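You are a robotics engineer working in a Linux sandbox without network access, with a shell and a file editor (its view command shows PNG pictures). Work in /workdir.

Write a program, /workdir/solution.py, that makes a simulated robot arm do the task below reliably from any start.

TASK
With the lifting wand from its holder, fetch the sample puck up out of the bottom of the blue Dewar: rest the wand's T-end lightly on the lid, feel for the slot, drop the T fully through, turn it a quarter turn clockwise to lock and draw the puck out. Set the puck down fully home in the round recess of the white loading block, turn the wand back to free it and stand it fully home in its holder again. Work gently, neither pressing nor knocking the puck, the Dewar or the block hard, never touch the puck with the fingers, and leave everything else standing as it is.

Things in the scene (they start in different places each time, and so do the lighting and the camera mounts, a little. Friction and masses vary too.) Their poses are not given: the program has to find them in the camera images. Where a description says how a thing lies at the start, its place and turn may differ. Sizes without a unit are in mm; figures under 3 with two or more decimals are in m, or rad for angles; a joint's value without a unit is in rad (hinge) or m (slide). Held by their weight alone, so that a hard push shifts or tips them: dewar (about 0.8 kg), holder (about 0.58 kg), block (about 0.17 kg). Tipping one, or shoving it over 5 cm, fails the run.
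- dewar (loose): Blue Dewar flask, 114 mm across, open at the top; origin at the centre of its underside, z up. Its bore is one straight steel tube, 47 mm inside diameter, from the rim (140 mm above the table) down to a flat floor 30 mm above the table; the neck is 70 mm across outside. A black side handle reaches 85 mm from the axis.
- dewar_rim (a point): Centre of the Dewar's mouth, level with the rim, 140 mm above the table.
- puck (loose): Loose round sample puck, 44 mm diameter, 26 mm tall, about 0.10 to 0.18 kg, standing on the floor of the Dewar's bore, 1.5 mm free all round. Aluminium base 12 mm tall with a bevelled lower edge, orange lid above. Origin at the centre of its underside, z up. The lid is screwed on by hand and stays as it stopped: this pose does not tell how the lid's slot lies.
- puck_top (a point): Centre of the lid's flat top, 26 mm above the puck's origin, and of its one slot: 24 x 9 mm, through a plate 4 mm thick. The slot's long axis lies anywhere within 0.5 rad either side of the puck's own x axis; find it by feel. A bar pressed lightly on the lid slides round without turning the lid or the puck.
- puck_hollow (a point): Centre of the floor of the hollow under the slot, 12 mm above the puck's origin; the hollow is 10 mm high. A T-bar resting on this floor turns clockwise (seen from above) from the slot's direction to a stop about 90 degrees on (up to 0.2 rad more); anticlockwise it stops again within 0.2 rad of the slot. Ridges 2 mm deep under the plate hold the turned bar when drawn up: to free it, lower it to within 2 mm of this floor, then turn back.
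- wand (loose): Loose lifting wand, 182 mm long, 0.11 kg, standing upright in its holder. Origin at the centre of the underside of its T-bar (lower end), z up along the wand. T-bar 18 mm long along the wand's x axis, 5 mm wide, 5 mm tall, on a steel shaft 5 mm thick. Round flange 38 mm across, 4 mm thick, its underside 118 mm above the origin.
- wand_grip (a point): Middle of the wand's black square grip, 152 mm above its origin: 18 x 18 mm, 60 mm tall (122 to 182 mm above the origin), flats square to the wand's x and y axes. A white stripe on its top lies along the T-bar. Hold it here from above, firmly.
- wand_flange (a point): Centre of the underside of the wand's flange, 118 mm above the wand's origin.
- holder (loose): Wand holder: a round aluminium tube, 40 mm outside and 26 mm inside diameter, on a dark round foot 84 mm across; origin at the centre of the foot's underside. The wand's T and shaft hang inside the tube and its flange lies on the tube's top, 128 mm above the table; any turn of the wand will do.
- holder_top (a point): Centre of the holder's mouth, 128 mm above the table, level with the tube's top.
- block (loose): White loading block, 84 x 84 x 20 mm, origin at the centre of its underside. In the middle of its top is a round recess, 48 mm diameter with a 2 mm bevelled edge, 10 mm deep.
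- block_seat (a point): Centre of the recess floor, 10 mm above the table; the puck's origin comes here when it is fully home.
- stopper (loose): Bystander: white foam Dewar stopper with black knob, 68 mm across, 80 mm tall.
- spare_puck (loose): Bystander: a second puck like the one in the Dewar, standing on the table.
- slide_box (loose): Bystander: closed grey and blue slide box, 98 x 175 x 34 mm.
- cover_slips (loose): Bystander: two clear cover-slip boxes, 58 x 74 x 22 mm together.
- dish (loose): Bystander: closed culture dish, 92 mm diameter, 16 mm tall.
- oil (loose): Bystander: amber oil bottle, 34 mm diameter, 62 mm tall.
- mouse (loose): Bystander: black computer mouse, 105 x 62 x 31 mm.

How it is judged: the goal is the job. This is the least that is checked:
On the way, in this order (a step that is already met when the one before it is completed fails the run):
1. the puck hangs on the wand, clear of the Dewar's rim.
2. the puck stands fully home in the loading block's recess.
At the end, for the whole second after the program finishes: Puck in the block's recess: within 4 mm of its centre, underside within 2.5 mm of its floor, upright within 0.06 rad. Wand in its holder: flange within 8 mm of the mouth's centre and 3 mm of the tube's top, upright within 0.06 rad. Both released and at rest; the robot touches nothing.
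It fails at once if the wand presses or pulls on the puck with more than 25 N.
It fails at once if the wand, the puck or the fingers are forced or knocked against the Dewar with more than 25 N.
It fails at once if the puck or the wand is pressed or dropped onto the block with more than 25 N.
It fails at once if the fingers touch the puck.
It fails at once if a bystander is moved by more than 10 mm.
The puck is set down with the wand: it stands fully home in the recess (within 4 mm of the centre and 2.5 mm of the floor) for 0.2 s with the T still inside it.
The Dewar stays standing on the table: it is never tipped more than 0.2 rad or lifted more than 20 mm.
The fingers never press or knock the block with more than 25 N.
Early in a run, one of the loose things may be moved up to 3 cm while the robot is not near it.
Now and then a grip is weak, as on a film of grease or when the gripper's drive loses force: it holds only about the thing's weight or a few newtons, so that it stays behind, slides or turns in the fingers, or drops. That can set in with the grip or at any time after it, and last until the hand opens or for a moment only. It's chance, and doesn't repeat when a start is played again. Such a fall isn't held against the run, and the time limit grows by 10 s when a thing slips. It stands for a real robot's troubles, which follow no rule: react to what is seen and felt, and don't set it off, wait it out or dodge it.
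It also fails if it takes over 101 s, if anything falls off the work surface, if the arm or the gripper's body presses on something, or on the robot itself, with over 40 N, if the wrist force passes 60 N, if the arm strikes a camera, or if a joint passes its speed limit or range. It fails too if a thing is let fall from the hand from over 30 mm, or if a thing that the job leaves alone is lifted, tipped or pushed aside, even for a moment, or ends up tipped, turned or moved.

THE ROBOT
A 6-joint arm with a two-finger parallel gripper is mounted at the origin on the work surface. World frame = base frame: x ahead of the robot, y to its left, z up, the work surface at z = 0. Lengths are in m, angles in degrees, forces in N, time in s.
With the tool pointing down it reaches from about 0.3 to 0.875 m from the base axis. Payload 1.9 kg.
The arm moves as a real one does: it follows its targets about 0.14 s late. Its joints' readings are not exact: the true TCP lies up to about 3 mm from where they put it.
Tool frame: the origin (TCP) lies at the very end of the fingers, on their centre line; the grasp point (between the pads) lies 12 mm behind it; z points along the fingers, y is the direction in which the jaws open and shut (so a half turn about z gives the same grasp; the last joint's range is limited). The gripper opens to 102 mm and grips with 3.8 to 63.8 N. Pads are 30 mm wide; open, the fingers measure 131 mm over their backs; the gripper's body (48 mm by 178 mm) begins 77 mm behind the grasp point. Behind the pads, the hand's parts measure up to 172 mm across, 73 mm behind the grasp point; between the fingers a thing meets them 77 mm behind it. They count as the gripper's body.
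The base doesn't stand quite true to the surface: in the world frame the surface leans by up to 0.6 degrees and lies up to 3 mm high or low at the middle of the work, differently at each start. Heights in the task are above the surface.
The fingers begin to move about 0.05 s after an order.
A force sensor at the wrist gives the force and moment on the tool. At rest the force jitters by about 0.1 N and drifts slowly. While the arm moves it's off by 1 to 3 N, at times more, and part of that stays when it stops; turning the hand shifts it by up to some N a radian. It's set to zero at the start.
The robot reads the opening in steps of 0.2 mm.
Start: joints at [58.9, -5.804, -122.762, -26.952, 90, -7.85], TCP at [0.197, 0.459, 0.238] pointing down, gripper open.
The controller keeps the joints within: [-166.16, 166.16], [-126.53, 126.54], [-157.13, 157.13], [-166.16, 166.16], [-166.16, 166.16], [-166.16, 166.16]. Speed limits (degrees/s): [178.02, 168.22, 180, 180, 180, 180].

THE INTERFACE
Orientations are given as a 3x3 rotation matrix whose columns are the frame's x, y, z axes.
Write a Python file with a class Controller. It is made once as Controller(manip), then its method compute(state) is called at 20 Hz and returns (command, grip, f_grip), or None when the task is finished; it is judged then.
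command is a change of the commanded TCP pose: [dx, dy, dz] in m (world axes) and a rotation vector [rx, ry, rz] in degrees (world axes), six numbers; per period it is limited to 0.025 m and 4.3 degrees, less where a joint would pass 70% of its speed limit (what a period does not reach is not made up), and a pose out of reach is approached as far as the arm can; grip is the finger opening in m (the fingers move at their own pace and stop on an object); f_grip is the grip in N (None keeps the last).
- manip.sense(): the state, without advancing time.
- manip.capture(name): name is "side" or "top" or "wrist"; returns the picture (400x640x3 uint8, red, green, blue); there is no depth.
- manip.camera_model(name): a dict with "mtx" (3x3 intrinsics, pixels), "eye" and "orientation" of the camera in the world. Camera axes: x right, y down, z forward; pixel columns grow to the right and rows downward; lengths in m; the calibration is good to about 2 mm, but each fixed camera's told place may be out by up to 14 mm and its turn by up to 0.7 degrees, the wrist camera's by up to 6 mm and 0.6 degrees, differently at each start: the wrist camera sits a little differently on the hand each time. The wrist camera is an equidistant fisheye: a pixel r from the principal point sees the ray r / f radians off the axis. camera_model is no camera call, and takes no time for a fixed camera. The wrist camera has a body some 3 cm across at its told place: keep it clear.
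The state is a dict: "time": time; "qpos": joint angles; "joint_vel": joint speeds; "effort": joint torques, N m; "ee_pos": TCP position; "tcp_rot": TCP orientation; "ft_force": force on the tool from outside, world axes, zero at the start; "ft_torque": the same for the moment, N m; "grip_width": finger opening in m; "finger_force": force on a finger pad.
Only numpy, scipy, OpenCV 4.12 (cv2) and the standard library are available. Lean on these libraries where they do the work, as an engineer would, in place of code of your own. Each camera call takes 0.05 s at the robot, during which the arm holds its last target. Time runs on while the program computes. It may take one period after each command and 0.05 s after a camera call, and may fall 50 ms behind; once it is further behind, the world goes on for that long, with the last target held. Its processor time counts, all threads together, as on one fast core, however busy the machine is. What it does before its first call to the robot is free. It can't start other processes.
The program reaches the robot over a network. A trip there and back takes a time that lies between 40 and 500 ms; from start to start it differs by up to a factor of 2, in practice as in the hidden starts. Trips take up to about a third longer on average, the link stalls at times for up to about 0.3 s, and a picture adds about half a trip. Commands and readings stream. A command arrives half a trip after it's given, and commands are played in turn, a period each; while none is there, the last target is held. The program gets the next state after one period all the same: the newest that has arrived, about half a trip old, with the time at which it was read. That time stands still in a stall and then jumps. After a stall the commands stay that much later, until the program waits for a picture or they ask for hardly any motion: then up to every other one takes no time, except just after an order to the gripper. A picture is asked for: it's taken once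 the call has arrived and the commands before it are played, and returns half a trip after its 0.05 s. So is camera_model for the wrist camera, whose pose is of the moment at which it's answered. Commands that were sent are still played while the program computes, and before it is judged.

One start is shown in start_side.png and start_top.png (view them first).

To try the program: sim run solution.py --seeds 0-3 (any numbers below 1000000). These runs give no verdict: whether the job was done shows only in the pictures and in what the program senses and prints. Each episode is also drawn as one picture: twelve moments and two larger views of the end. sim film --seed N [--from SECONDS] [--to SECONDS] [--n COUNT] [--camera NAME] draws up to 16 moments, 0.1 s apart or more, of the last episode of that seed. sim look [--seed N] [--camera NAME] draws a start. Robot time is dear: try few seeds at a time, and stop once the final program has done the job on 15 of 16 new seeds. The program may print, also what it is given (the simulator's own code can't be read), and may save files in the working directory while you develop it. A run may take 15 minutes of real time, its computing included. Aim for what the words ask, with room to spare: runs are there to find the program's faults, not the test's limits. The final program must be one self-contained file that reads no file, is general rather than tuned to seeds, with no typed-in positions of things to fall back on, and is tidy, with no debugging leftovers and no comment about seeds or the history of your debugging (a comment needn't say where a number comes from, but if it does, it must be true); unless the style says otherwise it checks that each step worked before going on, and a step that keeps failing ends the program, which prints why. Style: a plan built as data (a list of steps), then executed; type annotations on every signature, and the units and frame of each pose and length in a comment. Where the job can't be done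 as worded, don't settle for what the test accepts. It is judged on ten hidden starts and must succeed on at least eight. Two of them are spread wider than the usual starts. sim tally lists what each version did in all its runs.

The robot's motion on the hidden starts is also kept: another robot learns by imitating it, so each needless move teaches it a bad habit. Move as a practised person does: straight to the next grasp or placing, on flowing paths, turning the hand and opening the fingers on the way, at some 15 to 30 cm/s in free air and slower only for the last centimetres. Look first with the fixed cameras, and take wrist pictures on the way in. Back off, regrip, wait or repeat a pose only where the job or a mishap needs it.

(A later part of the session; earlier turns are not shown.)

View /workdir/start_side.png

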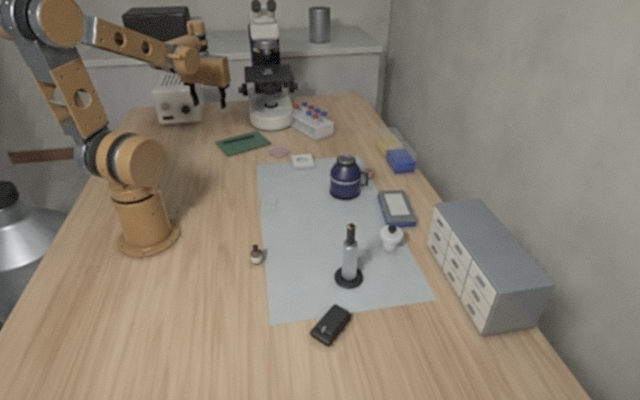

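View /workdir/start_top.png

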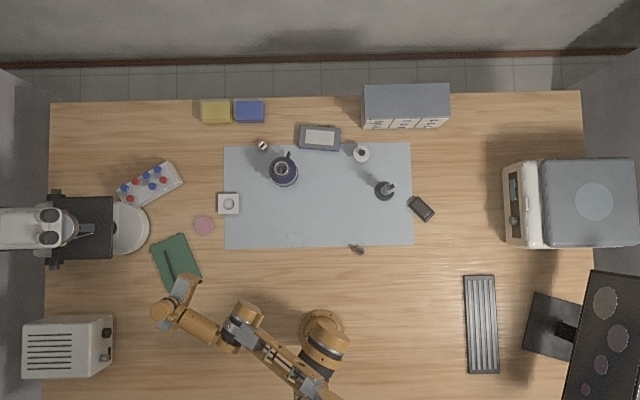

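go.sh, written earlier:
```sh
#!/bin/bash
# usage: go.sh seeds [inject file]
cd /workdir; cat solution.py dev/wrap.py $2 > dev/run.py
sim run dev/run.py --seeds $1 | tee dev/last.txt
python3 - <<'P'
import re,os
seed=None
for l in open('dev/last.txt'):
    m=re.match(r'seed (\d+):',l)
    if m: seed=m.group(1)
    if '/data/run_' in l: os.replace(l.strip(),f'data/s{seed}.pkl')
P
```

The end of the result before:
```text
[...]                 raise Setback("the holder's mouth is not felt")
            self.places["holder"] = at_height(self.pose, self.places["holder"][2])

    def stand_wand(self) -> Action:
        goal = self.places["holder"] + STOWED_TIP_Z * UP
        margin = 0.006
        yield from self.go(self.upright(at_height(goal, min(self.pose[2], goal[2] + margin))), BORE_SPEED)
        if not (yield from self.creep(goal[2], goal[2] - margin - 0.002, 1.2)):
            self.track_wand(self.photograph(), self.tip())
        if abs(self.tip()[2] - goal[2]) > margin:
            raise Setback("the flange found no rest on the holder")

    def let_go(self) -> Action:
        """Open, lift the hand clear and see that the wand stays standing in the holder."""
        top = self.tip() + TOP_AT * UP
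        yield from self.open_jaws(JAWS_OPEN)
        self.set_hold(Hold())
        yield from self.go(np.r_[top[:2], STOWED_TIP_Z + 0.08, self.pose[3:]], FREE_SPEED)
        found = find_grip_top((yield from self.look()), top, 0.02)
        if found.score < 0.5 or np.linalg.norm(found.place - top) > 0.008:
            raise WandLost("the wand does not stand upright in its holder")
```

```bash
cd /workdir && sed -n '764,802p' solution.py; awk 'length>110' solution.py | wc -l; awk 'length>100' solution.py | wc -l; ls dev data | head -80; sim tally | tail -30
```

```bash
cd /workdir && python3 - <<'E'
import ast,re
src=open('solution.py').read()
t=ast.parse(src)
names=set()
for n in ast.walk(t):
    if isinstance(n,ast.FunctionDef):
        names.add(n.name)
        if n.returns is None or any(a.annotation is None and a.arg!='self' for a in n.args.args): print('anno',n.name)
    if isinstance(n,ast.Name) and isinstance(n.ctx,ast.Store): names.add(n.id)
    if isinstance(n,ast.Attribute) and isinstance(n.ctx,ast.Store): names.add(n.attr)
for n in names:
    if len(re.findall(r'\b'+n+r'\b',src))<2: print('unused',n)
E
cat dev/t11.py | head -40; ls data/look | head; ls data/cap_*
```

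```text
            if self.load() > (threshold if steady else threshold + 3.0):
                self.pose[2] += recoil + min(self.load(), 5.0) / STIFFNESS + 0.3 * (speed - CREEP_SPEED)
                recoil /= 2
                yield from self.wait(0.25)
                if self.load() > 0.7 * threshold:
                    return True
            elif steady:
                self.unloaded += 0.1 * self.load()
                self.sag[:2] += 0.08 * (self.tip()[:2] - aim)
        return False

    def feel(self, path: Sequence[tuple[Array, float]]) -> Action:
        """Slide the lightly resting T-bar along a path of (x and y, yaw) until it sinks into an opening.

        Returns the yaw at which it did, or None.
        """
        centre, top, light = path[0][0], self.tip()[2], 0
        for i, (place, yaw) in enumerate(path):
            self.pose[:2], self.pose[3] = place, yaw
            self.pose[2] += np.clip(2e-5 * (self.load() - REST_FORCE), -1e-4, 2e-4)
            yield from self.tick()
            reached = path[max(i - 5, 0)][0]  # where the lagging arm should be by now
            if i >= 5:
                self.sag[:2] += 0.05 * (self.tip()[:2] - reached)
            light = light + 1 if self.load() < 0.3 * REST_FORCE else 0
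            if light == 2:
                felt, light = yaw + wrap(bearing(self.state["tcp_rot"][:, 0]) - yaw, 360), 0
                out = reached - centre
                if out.any():  # the opening's middle lies a little further out
                    self.pose[:2] = centre + out * (1 + 0.001 / np.linalg.norm(out))
                if not (yield from self.creep(top, top - 0.0028, 1.2)):
                    return felt
        return None

    def touch_down(self, height: float, margin: float, threshold: float) -> Action:
        """Creep until the tip rests within `margin` of `height`; returns a wrist view taken there."""
        touched = yield from self.creep(height, height - margin - 0.002, threshold)
        view = self.photograph()
        self.track_wand(view, self.tip())
8
39
data:
cap_1799213756478.pkl
cap_1799213756542.pkl
e1.pkl
e2.pkl
e3.pkl
e4.pkl
hand.pkl
look
s1.pkl
s10.pkl
s2.pkl
s3.pkl
s4.pkl
s5.pkl
s6.pkl
s7.pkl
s8.pkl
s9.pkl

dev:
ba.py
ba2.py
ba3.py
c3.py
cap.py
coarse.py
coarse2.py
e1.py
e2.py
e3.py
e4.py
ed.py
fw.py
go.sh
handfit.py
i1.py
inj.py
last.txt
ld.py
m.png
m2.png
p.png
p2.png
pics.py
plot.py
run.py
t1.py
t10.py
t11.py
t12.py
t13.py
t2.py
t3.py
t4.py
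t5.py
t6.py
t7.py
t8.py
t9.py
txt.py
vis.py
wrap.py
z.py
version 1, dev/cap.py: 2 runs, on seeds 0-1; peak wrist force 0 N, highest fall 0 mm, largest shift of a thing to be left alone 0 mm
version 2, dev/e1.py: 1 runs, on seeds 0; peak wrist force 2 N, highest fall 0 mm, largest shift of a thing to be left alone 0 mm
version 3, dev/e2.py: 1 runs, on seeds 0; peak wrist force 1 N, highest fall 0 mm, largest shift of a thing to be left alone 0 mm
version 4, dev/e3.py: 1 runs, on seeds 0; peak wrist force 13 N, highest fall 3 mm, largest shift of a thing to be left alone 0 mm
version 5, dev/run.py: 2 runs, on seeds 1-2; peak wrist force 61 N, highest fall 2 mm, largest shift of a thing to be left alone 0 mm
version 6, dev/run.py: 4 runs, on seeds 1-4; peak wrist force 22 N, highest fall 1 mm, largest shift of a thing to be left alone 0 mm
version 7, dev/e4.py: 1 runs, on seeds 0; peak wrist force 6 N, highest fall 0 mm, largest shift of a thing to be left alone 0 mm
version 8, dev/run.py: 4 runs, on seeds 3,5-7; peak wrist force 62 N, highest fall 2 mm, largest shift of a thing to be left alone 0 mm
version 9, dev/run.py: 4 runs, on seeds 5,8-10; peak wrist force 7 N, highest fall 2 mm, largest shift of a thing to be left alone 0 mm
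version 10, dev/run.py: 4 runs, on seeds 3,8-10; peak wrist force 7 N, highest fall 1 mm, largest shift of a thing to be left alone 0 mm
version 11, dev/run.py: 4 runs, on seeds 3,8-10; peak wrist force 6 N, highest fall 1 mm, largest shift of a thing to be left alone 0 mm
The program as it stands hasn't run.
```

```text
unused compute
from t5 import *
from vis import show
I=[]
for a in sys.argv[1:]:
    s,k=a.split(':'); d=load(s); V=views(s); kk,v,st=V[int(k)-2]
    h=[c for c in d['calls'] if c[0]=='find_hold' and c[1]<=int(k)][-1][6]; h=Hold(*h)
    im=cv2.resize(((d['pics'][int(k)][1][110:310,250:420,::-1]/255.)**.6*255).astype(np.uint8),None,fx=3.5,fy=3.5,interpolation=cv2.INTER_CUBIC)
    a_=np.linspace(0,6.28,30)
    P=[h.point(.019*np.cos(a_),.019*np.sin(a_),.122),h.point(np.array([9,9,-9,-9,9])*1e-3,np.array([9,-9,9,-9,0])*1e-3,.182),h.point(np.array([9,9,-9,-9])*1e-3,np.array([2.5,-2.5,2.5,-2.5])*1e-3,.004)]
    for p in v.project(np.vstack(P)): cv2.circle(im,tuple(np.rint((p-[250,110]+.5)*3.5).astype(int).tolist()),1,(0,255,0),-1)
    A=st['tcp_rot']; w=replace(v,eye=st['ee_pos']+A@v.eye,axes=A@v.axes)
    sl=[c for c in d['calls'] if c[0]=='find_slot' and c[1]<=int(k)][-1][6]
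    for p in w.project(rectangle(sl[0],SLOT_SIZE,sl[1])[0]): cv2.circle(im,tuple(np.rint((p-[250,110]+.5)*3.5).astype(int).tolist()),1,(0,0,255),-1)
    I.append(im); print(a,st['time'],st['joint_vel'])
tile(I,3)
side_0.png
side_1.png
side_10.png
side_11.png
side_12.png
side_13.png
side_14.png
side_15.png
side_16.png
side_17.png
data/cap_1799213756478.pkl
data/cap_1799213756542.pkl
```

```bash
cd /workdir && cat > dev/sv.py <<'E'
import sys,glob,pickle,cv2,numpy as np
sys.path.insert(0,'.')
import solution as S
d=pickle.load(open(sorted(glob.glob('data/cap_*'))[0],'rb'))
m=d['top']; print(type(m), m.keys() if isinstance(m,dict) else [type(x) for x in m])
if not isinstance(m,dict): m=[x for x in m if isinstance(x,dict)][0]
T=[]
for s in range(100):
    im=cv2.imread(f'data/look/top_{s}.png'); im=cv2.resize(im,(640,400),interpolation=cv2.INTER_AREA)
    v=S.View.of(im[...,::-1].copy(),np.array(m['mtx']),np.array(m['eye']),np.array(m['orientation']),False)
    P=S.survey_table(v); row=[]
    for n,z in (('dewar',.07),('block',.02),('holder',.03)):
        p=v.project(P[n][0]+[0,0,z]); row.append(cv2.getRectSubPix(im,(64,64),tuple(map(float,p))))
    t=np.hstack(row); cv2.putText(t,str(s),(0,10),0,.4,(0,0,255)); T.append(np.pad(t,((2,2),(4,4),(0,0))))
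T+=[T[0]*0]*4
cv2.imwrite('dev/m.png',np.vstack([np.hstack(T[i:i+8]) for i in range(0,104,8)]))
E
python3 dev/sv.py
```

```text
<class 'numpy.ndarray'> [<class 'numpy.ndarray'>, <class 'numpy.ndarray'>, <class 'numpy.ndarray'>, <class 'numpy.ndarray'>, <class 'numpy.ndarray'>, <class 'numpy.ndarray'>, <class 'numpy.ndarray'>, <class 'numpy.ndarray'>, <class 'numpy.ndarray'>, <class 'numpy.ndarray'>, <class 'numpy.ndarray'>, <class 'numpy.ndarray'>, <class 'numpy.ndarray'>, <class 'numpy.ndarray'>, <class 'numpy.ndarray'>, <class 'numpy.ndarray'>, <class 'numpy.ndarray'>, <class 'numpy.ndarray'>, <class 'numpy.ndarray'>, <class 'numpy.ndarray'>, <class 'numpy.ndarray'>, <class 'numpy.ndarray'>, <class 'numpy.ndarray'>, <class 'numpy.ndarray'>, <class 'numpy.ndarray'>, <class 'numpy.ndarray'>, <class 'numpy.ndarray'>, <class 'numpy.ndarray'>, <class 'numpy.ndarray'>, <class 'numpy.ndarray'>, <class 'numpy.ndarray'>, <class 'numpy.ndarray'>, <class 'numpy.ndarray'>, <class 'numpy.ndarray'>, <class 'numpy.ndarray'>, <class 'numpy.ndarray'>, <class 'numpy.ndarray'>, <class 'numpy.ndarray'>, <class 'numpy.ndarray'>, <class 'numpy.ndarray'>, <class 'numpy.ndarray'>, <class 'numpy.ndarray'>, <class 'numpy.ndarray'>, <class 'numpy.ndarray'>, <class 'numpy.ndarray'>, <class 'numpy.ndarray'>, <class 'numpy.ndarray'>, <class 'numpy.ndarray'>, <class 'numpy.ndarray'>, <class 'numpy.ndarray'>, <class 'numpy.ndarray'>, <class 'numpy.ndarray'>, <class 'numpy.ndarray'>, <class 'numpy.ndarray'>, <class 'numpy.ndarray'>, <class 'numpy.ndarray'>, <class 'numpy.ndarray'>, <class 'numpy.ndarray'>, <class 'numpy.ndarray'>, <class 'numpy.ndarray'>, <class 'numpy.ndarray'>, <class 'numpy.ndarray'>, <class 'numpy.ndarray'>, <class 'numpy.ndarray'>, <class 'numpy.ndarray'>, <class 'numpy.ndarray'>, <class 'numpy.ndarray'>, <class 'numpy.ndarray'>, <class 'numpy.ndarray'>, <class 'numpy.ndarray'>, <class 'numpy.ndarray'>, <class 'numpy.ndarray'>, <class 'numpy.ndarray'>, <class 'numpy.ndarray'>,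 <class 'numpy.ndarray'>, <class 'numpy.ndarray'>, <class 'numpy.ndarray'>, <class 'numpy.ndarray'>, <class 'numpy.ndarray'>, <class 'numpy.ndarray'>, <class 'numpy.ndarray'>, <class 'numpy.ndarray'>, <class 'numpy.ndarray'>, <class 'numpy.ndarray'>, <class 'numpy.ndarray'>, <class 'numpy.ndarray'>, <class 'numpy.ndarray'>, <class 'numpy.ndarray'>, <class 'numpy.ndarray'>, <class 'numpy.ndarray'>, <class 'numpy.ndarray'>, <class 'numpy.ndarray'>, <class 'numpy.ndarray'>, <class 'numpy.ndarray'>, <class 'numpy.ndarray'>, <class 'numpy.ndarray'>, <class 'numpy.ndarray'>, <class 'numpy.ndarray'>, <class 'numpy.ndarray'>, <class 'numpy.ndarray'>, <class 'numpy.ndarray'>, <class 'numpy.ndarray'>, <class 'numpy.ndarray'>, <class 'numpy.ndarray'>, <class 'numpy.ndarray'>, <class 'numpy.ndarray'>, <class 'numpy.ndarray'>, <class 'numpy.ndarray'>, <class 'numpy.ndarray'>, <class 'numpy.ndarray'>, <class 'numpy.ndarray'>, <class 'numpy.ndarray'>, <class 'numpy.ndarray'>, <class 'numpy.ndarray'>, <class 'numpy.ndarray'>, <class 'numpy.ndarray'>, <class 'numpy.ndarray'>, <class 'numpy.ndarray'>, <class 'numpy.ndarray'>, <class 'numpy.ndarray'>, <class 'numpy.ndarray'>, <class 'numpy.ndarray'>, <class 'numpy.ndarray'>, <class 'numpy.ndarray'>, <class 'numpy.ndarray'>, <class 'numpy.ndarray'>, <class 'numpy.ndarray'>, <class 'numpy.ndarray'>, <class 'numpy.ndarray'>, <class 'numpy.ndarray'>, <class 'numpy.ndarray'>, <class 'numpy.ndarray'>, <class 'numpy.ndarray'>, <class 'numpy.ndarray'>, <class 'numpy.ndarray'>, <class 'numpy.ndarray'>, <class 'numpy.ndarray'>, <class 'numpy.ndarray'>, <class 'numpy.ndarray'>, <class 'numpy.ndarray'>, <class 'numpy.ndarray'>, <class 'numpy.ndarray'>, <class 'numpy.ndarray'>, <class 'numpy.ndarray'>, <class 'numpy.ndarray'>, <class 'numpy.ndarray'>, <class 'numpy.ndarray'>, <class 'numpy.ndarray'>, <class 'numpy.ndarray'>, <class 'numpy.ndarray'>, <class 'numpy.ndarray'>, <class 'numpy.ndarray'>, <class 'numpy.ndarray'>, <class 'numpy.ndarray'>,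 <class 'numpy.ndarray'>, <class 'numpy.ndarray'>, <class 'numpy.ndarray'>, <class 'numpy.ndarray'>, <class 'numpy.ndarray'>, <class 'numpy.ndarray'>, <class 'numpy.ndarray'>, <class 'numpy.ndarray'>, <class 'numpy.ndarray'>, <class 'numpy.ndarray'>, <class 'numpy.ndarray'>, <class 'numpy.ndarray'>, <class 'numpy.ndarray'>, <class 'numpy.ndarray'>, <class 'numpy.ndarray'>, <class 'numpy.ndarray'>, <class 'numpy.ndarray'>, <class 'numpy.ndarray'>, <class 'numpy.ndarray'>, <class 'numpy.ndarray'>, <class 'numpy.ndarray'>, <class 'numpy.ndarray'>, <class 'numpy.ndarray'>, <class 'numpy.ndarray'>, <class 'numpy.ndarray'>, <class 'numpy.ndarray'>, <class 'numpy.ndarray'>, <class 'numpy.ndarray'>, <class 'numpy.ndarray'>, <class 'numpy.ndarray'>, <class 'numpy.ndarray'>, <class 'numpy.ndarray'>, <class 'numpy.ndarray'>, <class 'numpy.ndarray'>, <class 'numpy.ndarray'>, <class 'numpy.ndarray'>, <class 'numpy.ndarray'>, <class 'numpy.ndarray'>, <class 'numpy.ndarray'>, <class 'numpy.ndarray'>, <class 'numpy.ndarray'>, <class 'numpy.ndarray'>, <class 'numpy.ndarray'>, <class 'numpy.ndarray'>, <class 'numpy.ndarray'>, <class 'numpy.ndarray'>, <class 'numpy.ndarray'>, <class 'numpy.ndarray'>, <class 'numpy.ndarray'>, <class 'numpy.ndarray'>, <class 'numpy.ndarray'>, <class 'numpy.ndarray'>, <class 'numpy.ndarray'>, <class 'numpy.ndarray'>, <class 'numpy.ndarray'>, <class 'numpy.ndarray'>, <class 'numpy.ndarray'>, <class 'numpy.ndarray'>, <class 'numpy.ndarray'>, <class 'numpy.ndarray'>, <class 'numpy.ndarray'>, <class 'numpy.ndarray'>, <class 'numpy.ndarray'>, <class 'numpy.ndarray'>, <class 'numpy.ndarray'>, <class 'numpy.ndarray'>, <class 'numpy.ndarray'>, <class 'numpy.ndarray'>, <class 'numpy.ndarray'>, <class 'numpy.ndarray'>, <class 'numpy.ndarray'>, <class 'numpy.ndarray'>, <class 'numpy.ndarray'>, <class 'numpy.ndarray'>, <class 'numpy.ndarray'>, <class 'numpy.ndarray'>, <class 'numpy.ndarray'>, <class 'numpy.ndarray'>, <class 'numpy.ndarray'>, <class 'numpy.ndarray'>,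 <class 'numpy.ndarray'>, <class 'numpy.ndarray'>, <class 'numpy.ndarray'>, <class 'numpy.ndarray'>, <class 'numpy.ndarray'>, <class 'numpy.ndarray'>, <class 'numpy.ndarray'>, <class 'numpy.ndarray'>, <class 'numpy.ndarray'>, <class 'numpy.ndarray'>, <class 'numpy.ndarray'>, <class 'numpy.ndarray'>, <class 'numpy.ndarray'>, <class 'numpy.ndarray'>, <class 'numpy.ndarray'>, <class 'numpy.ndarray'>, <class 'numpy.ndarray'>, <class 'numpy.ndarray'>, <class 'numpy.ndarray'>, <class 'numpy.ndarray'>, <class 'numpy.ndarray'>, <class 'numpy.ndarray'>, <class 'numpy.ndarray'>, <class 'numpy.ndarray'>, <class 'numpy.ndarray'>, <class 'numpy.ndarray'>, <class 'numpy.ndarray'>, <class 'numpy.ndarray'>, <class 'numpy.ndarray'>, <class 'numpy.ndarray'>, <class 'numpy.ndarray'>, <class 'numpy.ndarray'>, <class 'numpy.ndarray'>, <class 'numpy.ndarray'>, <class 'numpy.ndarray'>, <class 'numpy.ndarray'>, <class 'numpy.ndarray'>, <class 'numpy.ndarray'>, <class 'numpy.ndarray'>, <class 'numpy.ndarray'>, <class 'numpy.ndarray'>, <class 'numpy.ndarray'>, <class 'numpy.ndarray'>, <class 'numpy.ndarray'>, <class 'numpy.ndarray'>, <class 'numpy.ndarray'>, <class 'numpy.ndarray'>, <class 'numpy.ndarray'>, <class 'numpy.ndarray'>, <class 'numpy.ndarray'>, <class 'numpy.ndarray'>, <class 'numpy.ndarray'>, <class 'numpy.ndarray'>, <class 'numpy.ndarray'>, <class 'numpy.ndarray'>, <class 'numpy.ndarray'>, <class 'numpy.ndarray'>, <class 'numpy.ndarray'>, <class 'numpy.ndarray'>, <class 'numpy.ndarray'>, <class 'numpy.ndarray'>, <class 'numpy.ndarray'>, <class 'numpy.ndarray'>, <class 'numpy.ndarray'>, <class 'numpy.ndarray'>, <class 'numpy.ndarray'>, <class 'numpy.ndarray'>, <class 'numpy.ndarray'>, <class 'numpy.ndarray'>, <class 'numpy.ndarray'>, <class 'numpy.ndarray'>, <class 'numpy.ndarray'>, <class 'numpy.ndarray'>, <class 'numpy.ndarray'>, <class 'numpy.ndarray'>, <class 'numpy.ndarray'>, <class 'numpy.ndarray'>, <class 'numpy.ndarray'>, <class 'numpy.ndarray'>, <class 'numpy.ndarray'>,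 <class 'numpy.ndarray'>, <class 'numpy.ndarray'>, <class 'numpy.ndarray'>, <class 'numpy.ndarray'>, <class 'numpy.ndarray'>, <class 'numpy.ndarray'>, <class 'numpy.ndarray'>, <class 'numpy.ndarray'>, <class 'numpy.ndarray'>, <class 'numpy.ndarray'>, <class 'numpy.ndarray'>, <class 'numpy.ndarray'>, <class 'numpy.ndarray'>, <class 'numpy.ndarray'>, <class 'numpy.ndarray'>, <class 'numpy.ndarray'>, <class 'numpy.ndarray'>, <class 'numpy.ndarray'>, <class 'numpy.ndarray'>, <class 'numpy.ndarray'>, <class 'numpy.ndarray'>, <class 'numpy.ndarray'>, <class 'numpy.ndarray'>, <class 'numpy.ndarray'>, <class 'numpy.ndarray'>, <class 'numpy.ndarray'>, <class 'numpy.ndarray'>, <class 'numpy.ndarray'>, <class 'numpy.ndarray'>, <class 'numpy.ndarray'>, <class 'numpy.ndarray'>, <class 'numpy.ndarray'>, <class 'numpy.ndarray'>, <class 'numpy.ndarray'>, <class 'numpy.ndarray'>, <class 'numpy.ndarray'>, <class 'numpy.ndarray'>, <class 'numpy.ndarray'>, <class 'numpy.ndarray'>, <class 'numpy.ndarray'>, <class 'numpy.ndarray'>, <class 'numpy.ndarray'>, <class 'numpy.ndarray'>, <class 'numpy.ndarray'>, <class 'numpy.ndarray'>, <class 'numpy.ndarray'>, <class 'numpy.ndarray'>, <class 'numpy.ndarray'>, <class 'numpy.ndarray'>, <class 'numpy.ndarray'>, <class 'numpy.ndarray'>, <class 'numpy.ndarray'>, <class 'numpy.ndarray'>, <class 'numpy.ndarray'>, <class 'numpy.ndarray'>, <class 'numpy.ndarray'>, <class 'numpy.ndarray'>, <class 'numpy.ndarray'>, <class 'numpy.ndarray'>, <class 'numpy.ndarray'>, <class 'numpy.ndarray'>, <class 'numpy.ndarray'>, <class 'numpy.ndarray'>, <class 'numpy.ndarray'>, <class 'numpy.ndarray'>, <class 'numpy.ndarray'>, <class 'numpy.ndarray'>, <class 'numpy.ndarray'>, <class 'numpy.ndarray'>, <class 'numpy.ndarray'>, <class 'numpy.ndarray'>, <class 'numpy.ndarray'>, <class 'numpy.ndarray'>, <class 'numpy.ndarray'>, <class 'numpy.ndarray'>, <class 'numpy.ndarray'>, <class 'numpy.ndarray'>, <class 'numpy.ndarray'>, <class 'numpy.ndarray'>, <class 'numpy.ndarray'>,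 <class 'numpy.ndarray'>, <class 'numpy.ndarray'>, <class 'numpy.ndarray'>, <class 'numpy.ndarray'>, <class 'numpy.ndarray'>, <class 'numpy.ndarray'>]
Traceback (most recent call last):
  File "/workdir/dev/sv.py", line 6, in <module>
    if not isinstance(m,dict): m=[x for x in m if isinstance(x,dict)][0]
                                 ~~~~~~~~~~~~~~~~~~~~~~~~~~~~~~~~~~~~^^^
IndexError: list index out of range
```

```bash
cd /workdir && python3 -c "
import pickle,glob
d=pickle.load(open(sorted(glob.glob('data/cap_*'))[0],'rb')); print(list(d))"; cat dev/cap.py | head -20
```

```text
['st', 'top', 'top_m', 'side', 'side_m', 'wrist', 'wrist_m']
import numpy as np, cv2, pickle, time, os
class Controller:
    def __init__(s, m):
        s.m=m
    def compute(s, st):
        d={'st':st}
        for n in ('top','side','wrist'):
            d[n]=s.m.capture(n); d[n+'_m']=s.m.camera_model(n)
            print(n, s.m.sense()['time'])
        k=len([f for f in os.listdir('/workdir/data') if f.startswith('cap')])
        pickle.dump(d,open('/workdir/data/cap_%d.pkl'%(time.time()*1000),'wb'))
        np.set_printoptions(precision=4,suppress=True)
        print({k:v for k,v in d.items() if k not in('top','side','wrist')})
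        return None
```

```bash
cd /workdir && sed -i "s/^m=d\['top'\].*/m=d['top_m']/" dev/sv.py && python3 dev/sv.py
```

View /workdir/dev/m.png

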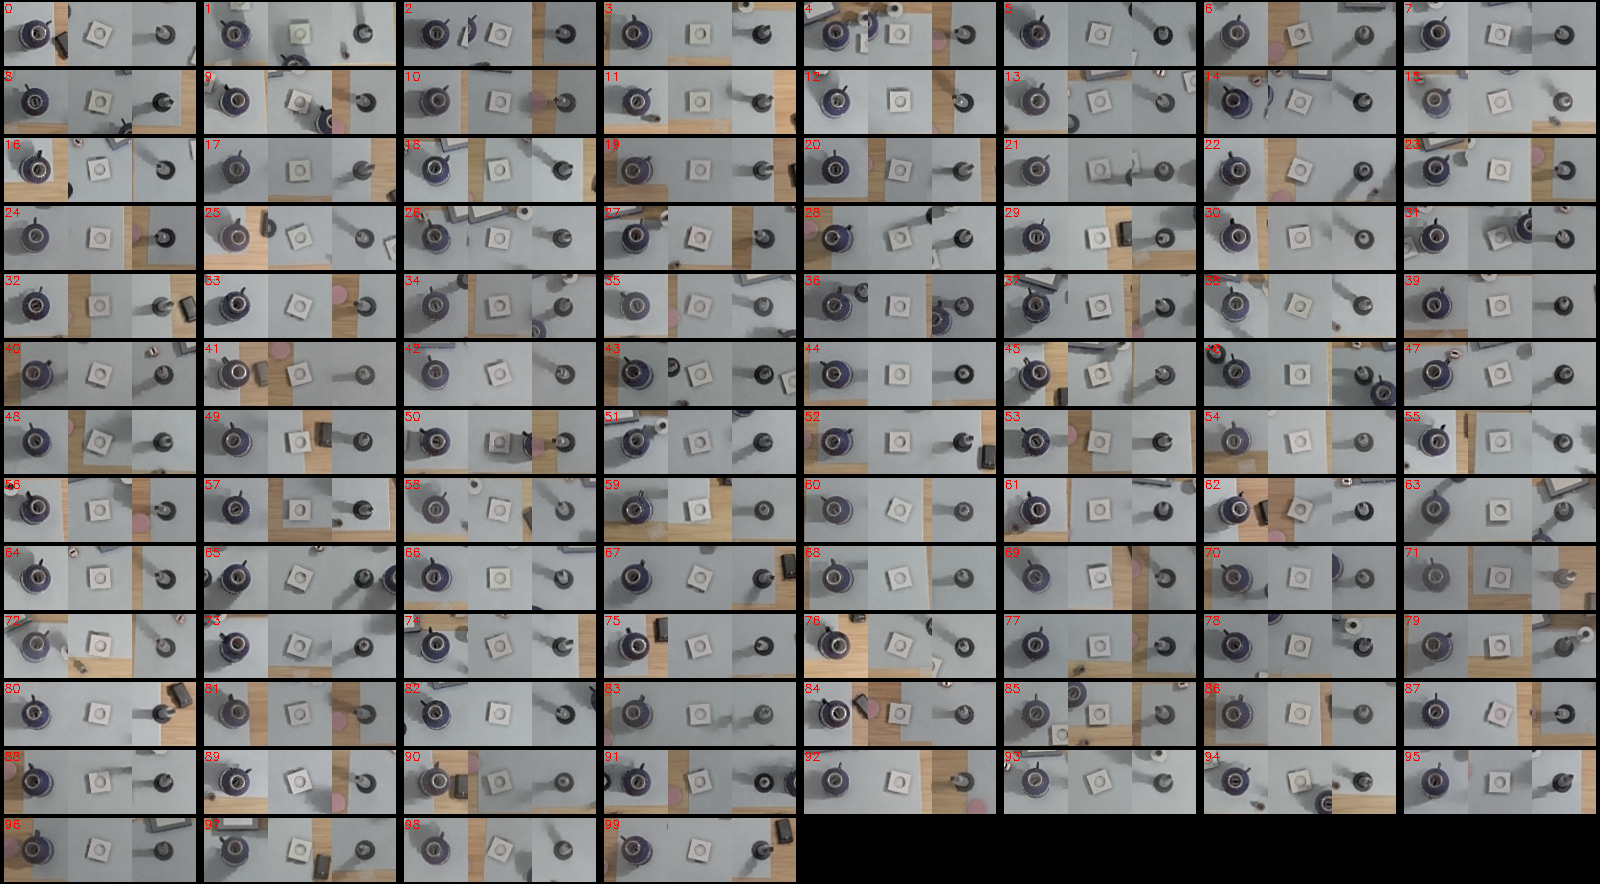

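```bash
cd /workdir && cat dev/ed.py; awk 'length>104 {print NR": "$0}' solution.py
```

```text
class Ed:
    def __init__(s,p='/workdir/solution.py'): s.p=p; s.s=open(p).read()
    def between(s,a,b,new):
        i=s.s.index(a); j=s.s.index(b,i) if b else len(s.s); s.s=s.s[:i]+new+s.s[j:]
    def rep(s,a,b):
        assert a in s.s,a
        s.s=s.s.replace(a,b)
    def save(s): open(s.p,'w').write(s.s)
376:     return scan(view, rough.place, 0.002, 0.0004, lambda _: (points[shown], tangents[shown]), faint=0.015)
416:     return np.maximum(end, 0.0) / (inside + 60) * np.prod(np.clip([below, beside], 0.0, 12.0) / 12.0, axis=0)
460:     left, bar, right = np.dstack([np.exp(view.sample(points, layer)) for layer in cv2.split(view.colour)])
462:     bar, background = (np.linalg.norm(c[gap:] - c[:-gap], axis=1) for c in (bar - background, background))
464:     clear = bar[best] > max(14.0, 1.5 * background[max(best - gap, 0):best + gap].max()) and 0 < best < len(bar) - 1
629:         hold = find_hold(self.in_hand(view), self.hold, allowed, None if tip is None else self.to_tool(tip))
668:         """The best slot within `reach` of where a hanging puck has it, and whether orange lies round it."""
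707:                 Stroke.of(change * [1, 1, 0, 0, 0], FREE_SPEED), Stroke.of(change * [0, 0, 0, 1, 1], FREE_SPEED))
712:         inner = min(INNER_RADIUS, *(np.linalg.norm(p[:2]) for p in (start, start + sum(s.change for s in strokes))))
731:     def ascend(self, goal: Array, clear: float, speed: float, halt: Callable[[], bool] = lambda: False) -> Action:
736:         together = [s._replace(begin=begin, duration=duration, ramp=min(RAMP, duration / 2)) for s in (across, turn)]
742:         """Over and down to the pose `goal`, going straight down once the tip is at the height `entry`."""
744:         begin = max(0.0, across.duration - fall.time_to(self.pose[2] - entry), turn.duration - fall.duration)
776:         """Slide the lightly resting T-bar along a path of (x and y, yaw) until it sinks into an opening.
845:         top = View.of(self.manip.capture("top"), model["mtx"], model["eye"], model["orientation"], False)
909:         standing = source != "block" and start[2] < LID_Z and np.linalg.norm((start - self.places[source])[:2]) < 0.01
913:                                        lambda: standing and self.weak and self.pose[2] < MOUTH_Z - 0.01)):
917:                 yield from self.go(self.upright(at_height(start, min(self.pose[2], start[2] + 0.008))), BORE_SPEED)
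980:         goal = self.upright(at_height(place, self.pose[2] + 0.0005 + max(self.load(), 0.0) / STIFFNESS), yaw)
1008:         yield from self.descend(self.upright(at_height(goal, min(self.pose[2], goal[2] + margin))), RIM_Z + 0.02)
1010:         slot = find_slot(view, self.tip() + HOLLOW_DEPTH * UP, 0.006, self.slot.angle + np.arange(-18, 19, 6))
1035:             hanging, standing = (find_slot(view, p, 0.002, [self.slot.angle]).score for p in (lid, stayed))
1066:         yield from self.go(self.upright(at_height(goal, min(self.pose[2], goal[2] + margin))), BORE_SPEED)
```

```bash
cd /workdir && cp solution.py dev/before_tidy.py && python3 - <<'E'
import sys; sys.path.insert(0,'dev')
from ed import Ed
e=Ed()
e.between('# The things: heights','# The robot.','''# The things: heights above the surface and sizes, m.
RIM_Z = 0.140  # the Dewar's rim
LID_Z = 0.056  # top of the puck standing in the Dewar
HOLLOW_DEPTH = 0.014  # from the top of the lid to the floor of its hollow
HANG = 0.005  # how far the T-bar rises off that floor before it carries the puck
BLOCK_Z = 0.020  # the block's top
SEATED_TIP_Z = 0.022  # tip on the hollow's floor, with the puck home in the block
MOUTH_Z = 0.128  # the holder's mouth
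STOWED_TIP_Z = 0.010  # tip of the wand standing in its holder
SLOT_SIZE = (0.024, 0.009)  # length and width
BAR_LENGTH = 0.018
BLOCK_SIDE = 0.084
GRIP_SIDE = 0.018
FLANGE_AT, GRIP_AT, TOP_AT = 0.122, 0.152, 0.182  # m along the wand from its tip

''')
e.between('# The robot.','# Edges of the open','''# The robot.
PERIOD = 0.05  # s
GRASP_POINT = np.array([0.0, 0.0, -0.012])  # m, tool frame
FOCAL_GAIN = 1.015  # the wrist camera's measured focal length over its told one
ARM_OFFSET = 0.069  # m, of the hand to the left of the plane in which the first joint points
WRIST_RANGE = 158.0  # degrees that the last joint is turned from its middle at most
INNER_RADIUS = 0.37  # m; paths are bowed to stay this far from the base axis
''')
e.between('RAMP = 0.4','ORIGIN = ','''RAMP = 0.4  # s taken to reach full speed
CARRY_Z = 0.180  # m, world frame: tip height at which a hanging puck clears everything
LOOK_ABOVE = 0.120  # m, tip of the empty hand above the wand's tip while looking for it
# The hand looks at a thing from this far (m) short of it along the tool's x axis: nothing in the
# hand then hides the thing, and the T-bar is seen against the plain table.
LOOK_BACK = {"wand": 0.030, "dewar": 0.058, "block": 0.025, "holder": 0.045}
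SEARCH = 0.075  # m from its expected place within which a thing is looked for
JAWS_WIDE, JAWS_OPEN, JAWS_LOOSE = 0.102, 0.060, 0.028  # m between the pads
GRIP_FORCE = 60.0  # N
STIFFNESS = 5000.0  # N/m, of the arm pressing down
REST_FORCE = 2.5  # N, with which the T-bar rests on the lid
BUMP_FORCE = 9.0  # N, vertical force that ends a free move
LAND_TURN = 25.0  # degrees: the T-bar lands this far anticlockwise of where the slot was seen
LOCK_TURN = 102.0  # degrees from the slot to the furthest that the stop may lie
MAX_TRIES = 3

''')
e.rep('''    change: Array
    duration: float
    ramp: float
    begin: float = 0.0
''','''    change: Array  # m and degrees, world frame
    duration: float  # s
    ramp: float  # s
    begin: float = 0.0  # s from the start of the path
''')
e.rep('''    place: Array
    angle: float
''','''    place: Array  # m, world frame
    angle: float  # degrees, a heading in the world frame
''')
e.rep("# out of the hand, along the wand","# m out of the hand, along the wand")
e.rep("0.0  # about the tool's y axis","0.0  # degrees about the tool's y axis")
e.rep("# of its axis from the grasp point","# m, of its axis from the grasp point")
e.rep('''    eye: Array
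    axes: Array
    fisheye''','''    eye: Array  # m, world or tool frame
    axes: Array  # the same frame
    fisheye''')
e.rep('''    rough = scan(view, near, reach, 0.0015, lambda _: (points[shown], tangents[shown]))
    return scan(view, rough.place, 0.002, 0.0004, lambda _: (points[shown], tangents[shown]), faint=0.015)''',
'''    outline = (points[shown], tangents[shown])
    rough = scan(view, near, reach, 0.0015, lambda _: outline)
    return scan(view, rough.place, 0.002, 0.0004, lambda _: outline, faint=0.015)''')
e.rep('''    return np.maximum(end, 0.0) / (inside + 60) * np.prod(np.clip([below, beside], 0.0, 12.0) / 12.0, axis=0)''',
'''    stands_out = np.prod(np.clip([below, beside], 0.0, 12.0) / 12.0, axis=0)
    return np.maximum(end, 0.0) / (inside + 60) * stands_out''')
e.between('    left, bar, right = np.dstack','    return float(offsets[best]','''    levels = [np.exp(view.sample(points, layer)) for layer in cv2.split(view.colour)]
    left, bar, right = np.dstack(levels)
    background = (left + right) / 2
    edge, clutter = (np.linalg.norm(c[gap:] - c[:-gap], axis=1) for c in (bar - background, background))
    best = int(edge.argmax())
    needed = max(14.0, 1.5 * clutter[max(best - gap, 0):best + gap].max())
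    clear = edge[best] > needed and 0 < best < len(edge) - 1
''')
e.rep("# Where a lost wand will stand (thing, tip height) and the step that follows its regrasp.",
      "# Where a lost wand will stand (thing, tip height in m above the surface) and the step that\n    # follows its regrasp.")
e.between('        self.pose = np.zeros(5)','    def compute','''        self.pose = np.zeros(5)  # commanded; m and degrees, world frame
        self.sag = np.zeros(3)  # measured minus commanded place at rest; m, world frame
        self.jaws = JAWS_WIDE  # commanded opening, m
        self.hold = Hold()
        self.holding = False
        self.hold_seen = False  # the hold has been measured since the jaws closed
        self.weak = False  # the grip has slipped or lost force since the jaws closed
        self.unloaded = 0.0  # vertical force reading with the wand touching nothing, N
        self.mount = (np.zeros(3), np.eye(3))  # wrist camera's place (m) and axes, tool frame
        self.mtx = np.eye(3)  # wrist camera's intrinsics, pixels
        # What is known of the scene; m, world frame.
        self.places: dict[str, Array] = {}  # each thing's axis, at the height of the surface there
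        self.spares: dict[str, Array] = {}  # the top camera's second choices
        self.felt: dict[str, Array] = {}  # points of the surface whose height is known by touch
        self.grasped_at: Optional[Array] = None  # the tip when the jaws last closed
        self.slot = Found(ORIGIN, 0.0, 0.0)  # its angle is the yaw that lines up the T-bar
        self.puck_offset = np.zeros(3)  # hanging puck's centre from the tip

''')
e.rep('''        hold = find_hold(self.in_hand(view), self.hold, allowed, None if tip is None else self.to_tool(tip))''',
'''        tip_in_hand = None if tip is None else self.to_tool(tip)
        hold = find_hold(self.in_hand(view), self.hold, allowed, tip_in_hand)''')
e.rep('"""The best slot within `reach` of where a hanging puck has it, and whether orange lies round it."""','"""The best slot near where a hanging puck has it, and whether orange lies round it."""')
e.rep('''FREE_SPEED), Stroke.of(change * [0, 0, 0, 1, 1]''','''FREE_SPEED),
                Stroke.of(change * [0, 0, 0, 1, 1]''')
e.rep('''        inner = min(INNER_RADIUS, *(np.linalg.norm(p[:2]) for p in (start, start + sum(s.change for s in strokes))))''',
'''        end = start + sum(s.change for s in strokes)
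        inner = min(INNER_RADIUS, np.linalg.norm(start[:2]), np.linalg.norm(end[:2]))''')
e.rep('''speed: float, halt: Callable[[], bool] = lambda: False) -> Action:''','''speed: float,
               halt: Callable[[], bool] = lambda: False) -> Action:''')
e.rep('''        together = [s._replace(begin=begin, duration=duration, ramp=min(RAMP, duration / 2)) for s in (across, turn)]''',
'''        ramp = min(RAMP, duration / 2)
        together = [Stroke(s.change, duration, ramp, begin) for s in (across, turn)]''')
e.rep('"""Over and down to the pose `goal`, going straight down once the tip is at the height `entry`."""','"""Over and down to the pose `goal`, going straight down from the tip height `entry`."""')
e.rep('''        begin = max(0.0, across.duration - fall.time_to(self.pose[2] - entry), turn.duration - fall.duration)''',
'''        to_entry = fall.time_to(self.pose[2] - entry)
        begin = max(0.0, across.duration - to_entry, turn.duration - fall.duration)''')
e.rep("Slide the lightly resting T-bar along a path of (x and y, yaw) until it sinks into an opening.","Slide the lightly resting T-bar along a path of (x and y, yaw) until it sinks in.")
e.rep('''        model = self.manip.camera_model("top")
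        top = View.of(self.manip.capture("top"), model["mtx"], model["eye"], model["orientation"], False)''',
'''        model, picture = self.manip.camera_model("top"), self.manip.capture("top")
        top = View.of(picture, model["mtx"], model["eye"], model["orientation"], False)''')
e.between('        standing = source != "block"','            yield from self.regrip()\n        raise Setback("the grip stays','''        inside = start[2] < LID_Z and np.linalg.norm((start - self.places[source])[:2]) < 0.01

        def must_set_back() -> bool:
            return source != "block" and inside and self.weak and self.pose[2] < MOUTH_Z - 0.01

        for _ in range(MAX_TRIES):
            goal = self.upright(at_height(place, CARRY_Z) - LOOK_BACK[thing] * heading(yaw), yaw)
            if (yield from self.ascend(goal, clear, BORE_SPEED, must_set_back)):
                return
            if self.pose[2] > start[2] + 0.001:
                self.track_wand((yield from self.look()))
                yield from self.go(self.just_above(start, 0.008), BORE_SPEED)
                yield from self.touch_down(start[2], 0.008, 2.4)
''')
e.rep('''    def nearest_yaw(''','''    def just_above(self, tip: Array, margin: float) -> Array:
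        """The upright pose `margin` above `tip`, or lower if the wand is lower already."""
        return self.upright(at_height(tip, min(self.pose[2], tip[2] + margin)))

    def nearest_yaw(''')
e.rep("self.descend(self.upright(at_height(goal, min(self.pose[2], goal[2] + margin))), RIM_Z + 0.02)","self.descend(self.just_above(goal, margin), RIM_Z + 0.02)")
e.rep("self.go(self.upright(at_height(goal, min(self.pose[2], goal[2] + margin))), BORE_SPEED)","self.go(self.just_above(goal, margin), BORE_SPEED)")
e.rep('''        goal = self.upright(at_height(place, self.pose[2] + 0.0005 + max(self.load(), 0.0) / STIFFNESS), yaw)
''','''        lift = 0.0005 + max(self.load(), 0.0) / STIFFNESS
        goal = self.upright(at_height(place, self.pose[2] + lift), yaw)
''')
e.rep('''        slot = find_slot(view, self.tip() + HOLLOW_DEPTH * UP, 0.006, self.slot.angle + np.arange(-18, 19, 6))''',
'''        lid = self.tip() + HOLLOW_DEPTH * UP
        slot = find_slot(view, lid, 0.006, self.slot.angle + np.arange(-18, 19, 6))''')
e.rep('''            hanging, standing = (find_slot(view, p, 0.002, [self.slot.angle]).score for p in (lid, stayed))
            if hanging > standing + 0.1:''','''            hanging, standing = (find_slot(view, p, 0.002, [self.slot.angle]) for p in (lid, stayed))
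            if hanging.score > standing.score + 0.1:''')
e.save()
E
python3 -c "import solution"; awk 'length>104 {print NR": "$0}' solution.py; sim run solution.py --seeds 200-203
```

```text
seed 200: ran (37.62 s, 0.34 s of it while the program computed)
  peaks (forces smoothed over 0.04 s; joint_speed as a share of its limit): {'wrist_N': 7.16, 'joint_speed': 0.42}
  printed:
    Done at 36.2 s.
seed 201: ran (75.8 s, 0.28 s of it while the program computed)
  peaks (forces smoothed over 0.04 s; joint_speed as a share of its limit): {'wrist_N': 6.47, 'joint_speed': 0.41}
  printed:
    10.1 s: the wand has slipped in the fingers
    29.8 s, feel for the slot: the slot is not felt
    52.8 s, feel for the slot: the slot is not felt
    74.4 s, feel for the slot: the slot is not felt
    Stopping: could not feel for the slot, because the slot is not felt.
seed 202: ran (36.6 s, 0.38 s of it while the program computed)
  peaks (forces smoothed over 0.04 s; joint_speed as a share of its limit): {'wrist_N': 7.45, 'joint_speed': 0.4}
  printed:
    29.6 s: the wand has slipped in the fingers
    Done at 35.3 s.
seed 203: ran (40.98 s, 0.36 s of it while the program computed)
  peaks (forces smoothed over 0.04 s; joint_speed as a share of its limit): {'wrist_N': 7.76, 'joint_speed': 0.4}
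  printed:
    Done at 39.6 s.
seed 200 drawn, picture: /workdir/pics/film_32_200.png
seed 201 drawn, picture: /workdir/pics/film_32_201.png
seed 202 drawn, picture: /workdir/pics/film_32_202.png
seed 203 drawn, picture: /workdir/pics/film_32_203.png
4 run
```

View /workdir/pics/film_32_201.png

View /workdir/pics/film_32_202.png

```bash
cd /workdir && cat dev/go.sh dev/wrap.py dev/txt.py dev/pics.py; sim film --help
```

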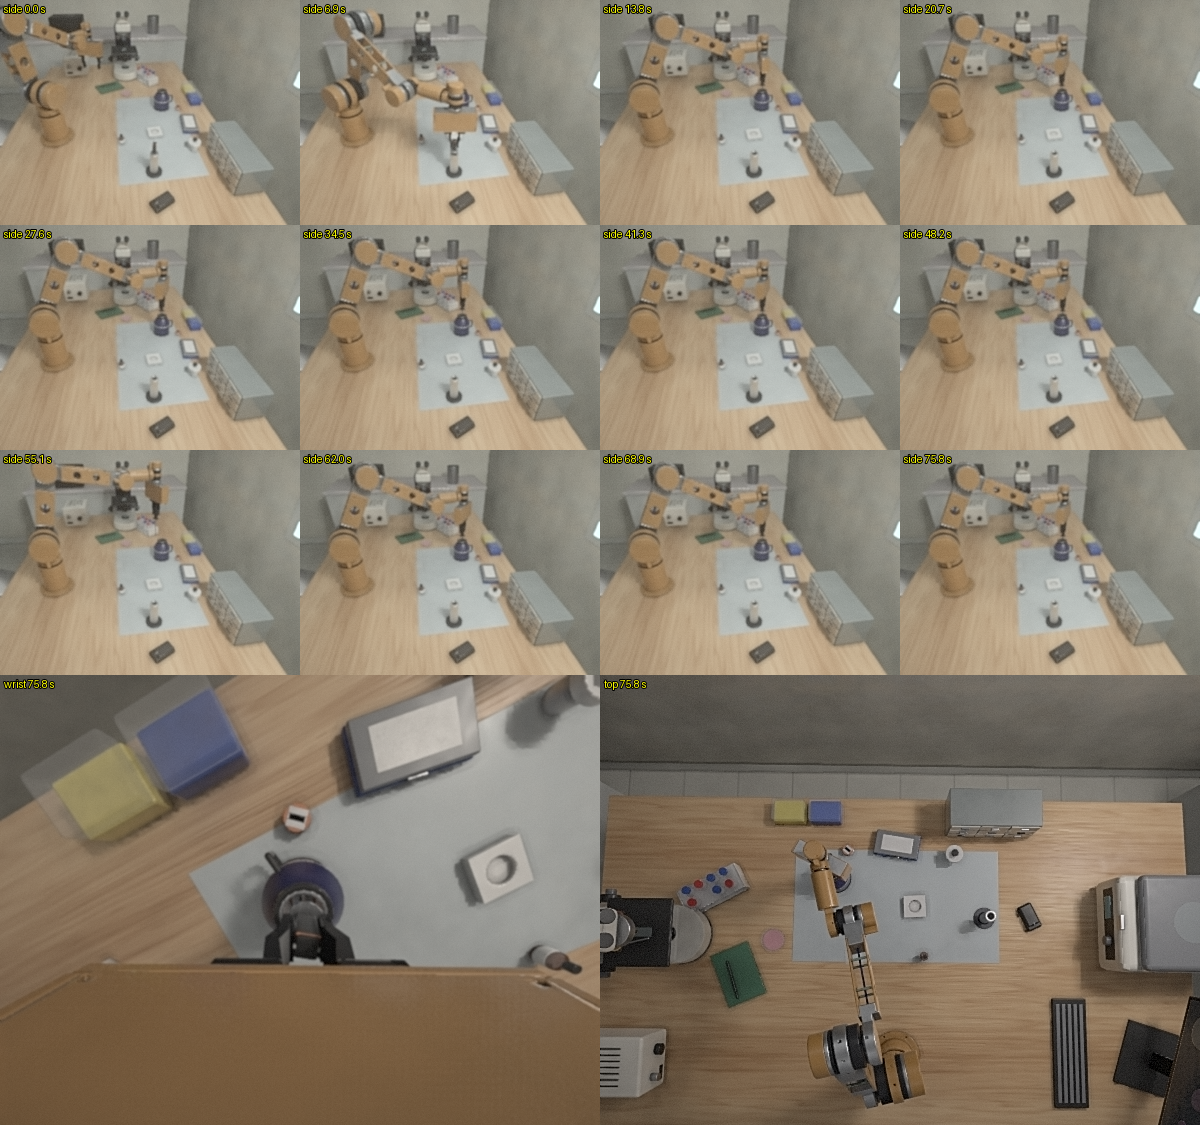

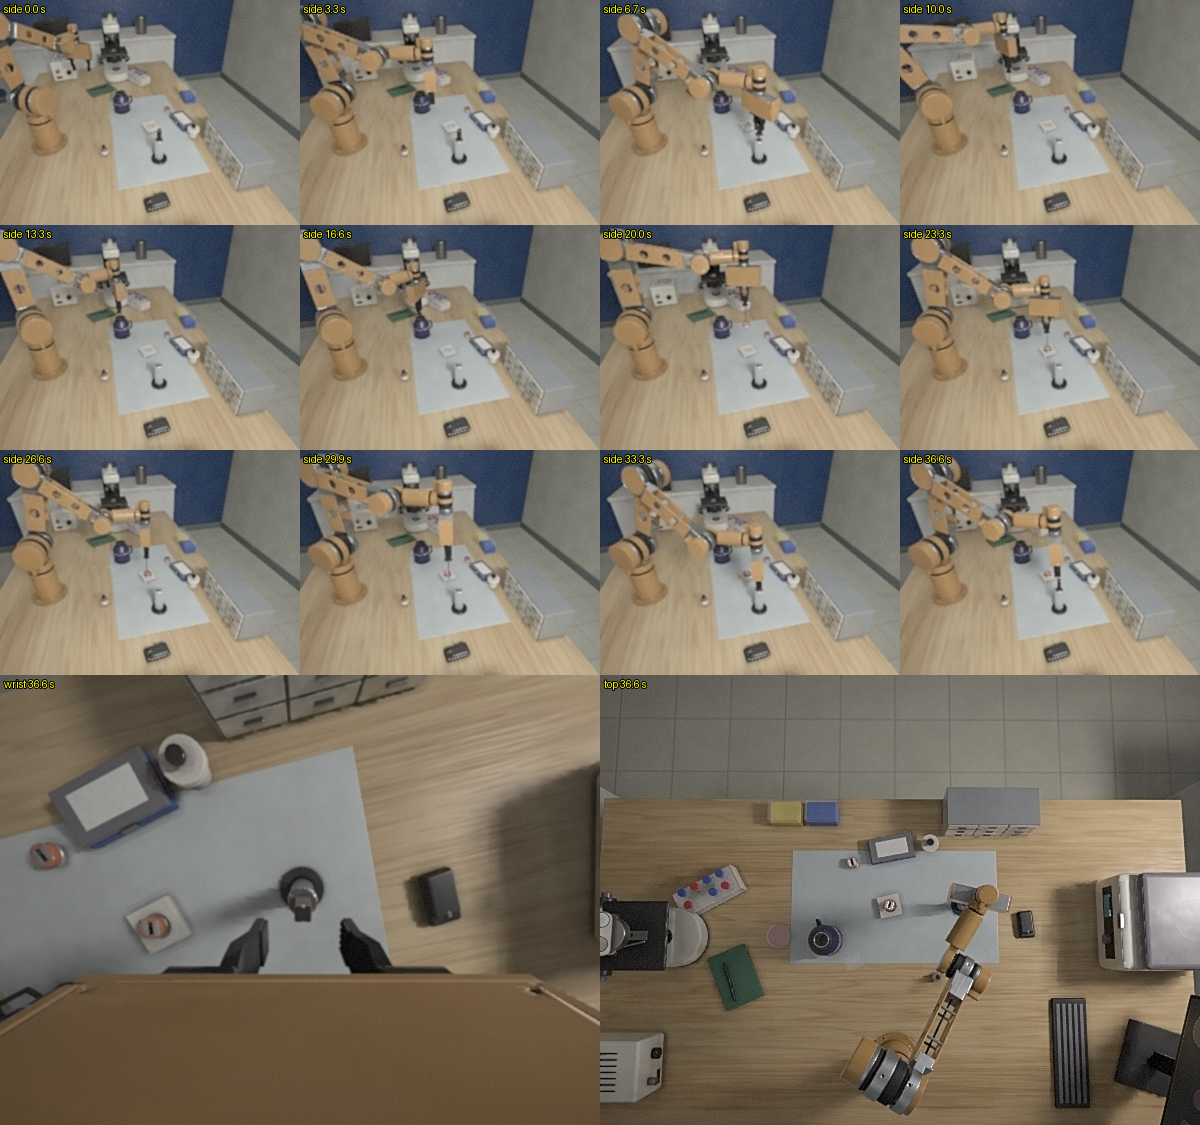

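```text
#!/bin/bash
# usage: go.sh seeds [inject file]
cd /workdir; cat solution.py dev/wrap.py $2 > dev/run.py
sim run dev/run.py --seeds $1 | tee dev/last.txt
python3 - <<'P'
import re,os
seed=None
for l in open('dev/last.txt'):
    m=re.match(r'seed (\d+):',l)
    if m: seed=m.group(1)
    if '/data/run_' in l: os.replace(l.strip(),f'data/s{seed}.pkl')
P

# ---- development wrapper
import pickle as _pk, time as _t, os as _os
np.set_printoptions(suppress=True)
_LOG={'log':[],'calls':[],'pics':[]}
_C=Controller; _cur=[None]
def _w(name):
    f=globals()[name]
    def g(view,*a):
        t=_t.process_time(); r=f(view,*a); t=_t.process_time()-t
        _LOG['calls'].append((name,len(_LOG['pics'])-1,view.eye,view.axes,view.mtx,a,tuple(r) if isinstance(r,tuple) else r))
        if isinstance(r,Found): s='%s %.1f s=%.2f'%(np.round(r.place*1e3,1),r.angle,r.score)
        elif name=='survey_table': s={k:np.round(v[0][:2]*1e3) for k,v in r.items()}
        elif name=='calibrate_mount': s=(np.round((r[0]-view.eye)*1e3,1),round(r[2],2))
        elif name in('find_hold','find_lean'): s='%.1f %.1f %.1f fit %.2f'%(r.slide*1e3,r.tilt,r.shift*1e3,top_fit(view,Hold(np.array([[r.slide]]),r.tilt,r.shift))[0])
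        else: s=r
        _LOG.setdefault('txt',[]).append('     %s %s (%.0fms)'%(name,s,t*1e3)); return r
    globals()[name]=g
for _n in 'survey_table calibrate_mount find_foot find_mouth find_grip_top find_rim find_slot find_block orange_share find_hold find_lean find_bar_end'.split():
    if _n in globals(): _w(_n)
for _n in [n for n in globals() if n.startswith('find_lying')]: _w(_n)
class _M:
    def __init__(s,m): s.m=m
    def sense(s): return s.m.sense()
    def camera_model(s,n): return s.m.camera_model(n)
    def capture(s,n):
        im=s.m.capture(n); _LOG['pics'].append((n,im,s.m.sense())); return im
class Controller(_C):
    def __init__(s,m):
        super().__init__(_M(m)); s._name='/workdir/data/run_%d_%d.pkl'%(_t.time()*1e6,int(m.sense()['effort'][1]*1e5)); s._step=None; s._t0=0; s._n=0; s._seen={}
        for a in set(p.action for p in PLAN)|{'regrip','creep'}:
            def mk(a,f):
                def g(*k):
                    if a not in('regrip','creep'): s._step=a+''.join('_'+x for x in k[-1:] if isinstance(x,str)); s._t0=s.state['time']; s._seen[s._step]=s._seen.get(s._step,0)+1
                    if a!='creep': _LOG.setdefault('txt',[]).append('%.1f %s %s pose %s'%(s.state['time'],a,k,np.round(s.pose*[1e3,1e3,1e3,1,1],1)))
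                    r=yield from f(*k)
                    if a=='creep':
                        _LOG['txt'].append('     creep -> %s tip %s load %.1f'%(r,np.round(s.tip()*1e3,1),s.load())); _LOG.setdefault('creep',[]).append((s._step,r,s.tip(),s.state['ee_pos'],{k:v.copy() for k,v in s.places.items()}))
                    return r
                return g
            setattr(s,a,mk(a,getattr(s,a)))
    def compute(s,st):
        real=st
        if 'spoof' in globals(): st=spoof(s,dict(st))
        r=super().compute(st); st=real
        _LOG['log'].append((dict(st),*s.commanded_tcp(),s._step)); s._n+=1
        if r is not None and 'inject' in globals(): r=inject(s,st,r)
        if r is None or s._n%20==0: _pk.dump(_LOG,open(s._name,'wb'))
        if r is None: print(s._name)
        return r
from ld import *
for s in sys.argv[1:]:
    print('==',s); print('\n'.join(load(s)['txt']))
from ld import *
from vis import tile,cv2,np
I=[]
for s in sys.argv[1:]:
    for k,(n,im,st) in enumerate(load(s)['pics']):
        if n=='wrist' and k>1:
            c=cv2.resize(((im[90:320,215:445,::-1]/255.)**.7*255).astype(np.uint8),None,fx=1.65,fy=1.65,interpolation=cv2.INTER_CUBIC)
            cv2.putText(c,'%s #%d %.1f'%(s,k,st['time']),(3,15),0,.5,(0,0,255)); I.append(c)
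tile(I[:25],5)
usage: sim film [-h] [--seed SEED] [--from START] [--to STOP] [--n N]
                [--camera CAMERA]

options:
  -h, --help       show this help message and exit
  --seed SEED
  --from START
  --to STOP
  --n N
  --camera CAMERA
```

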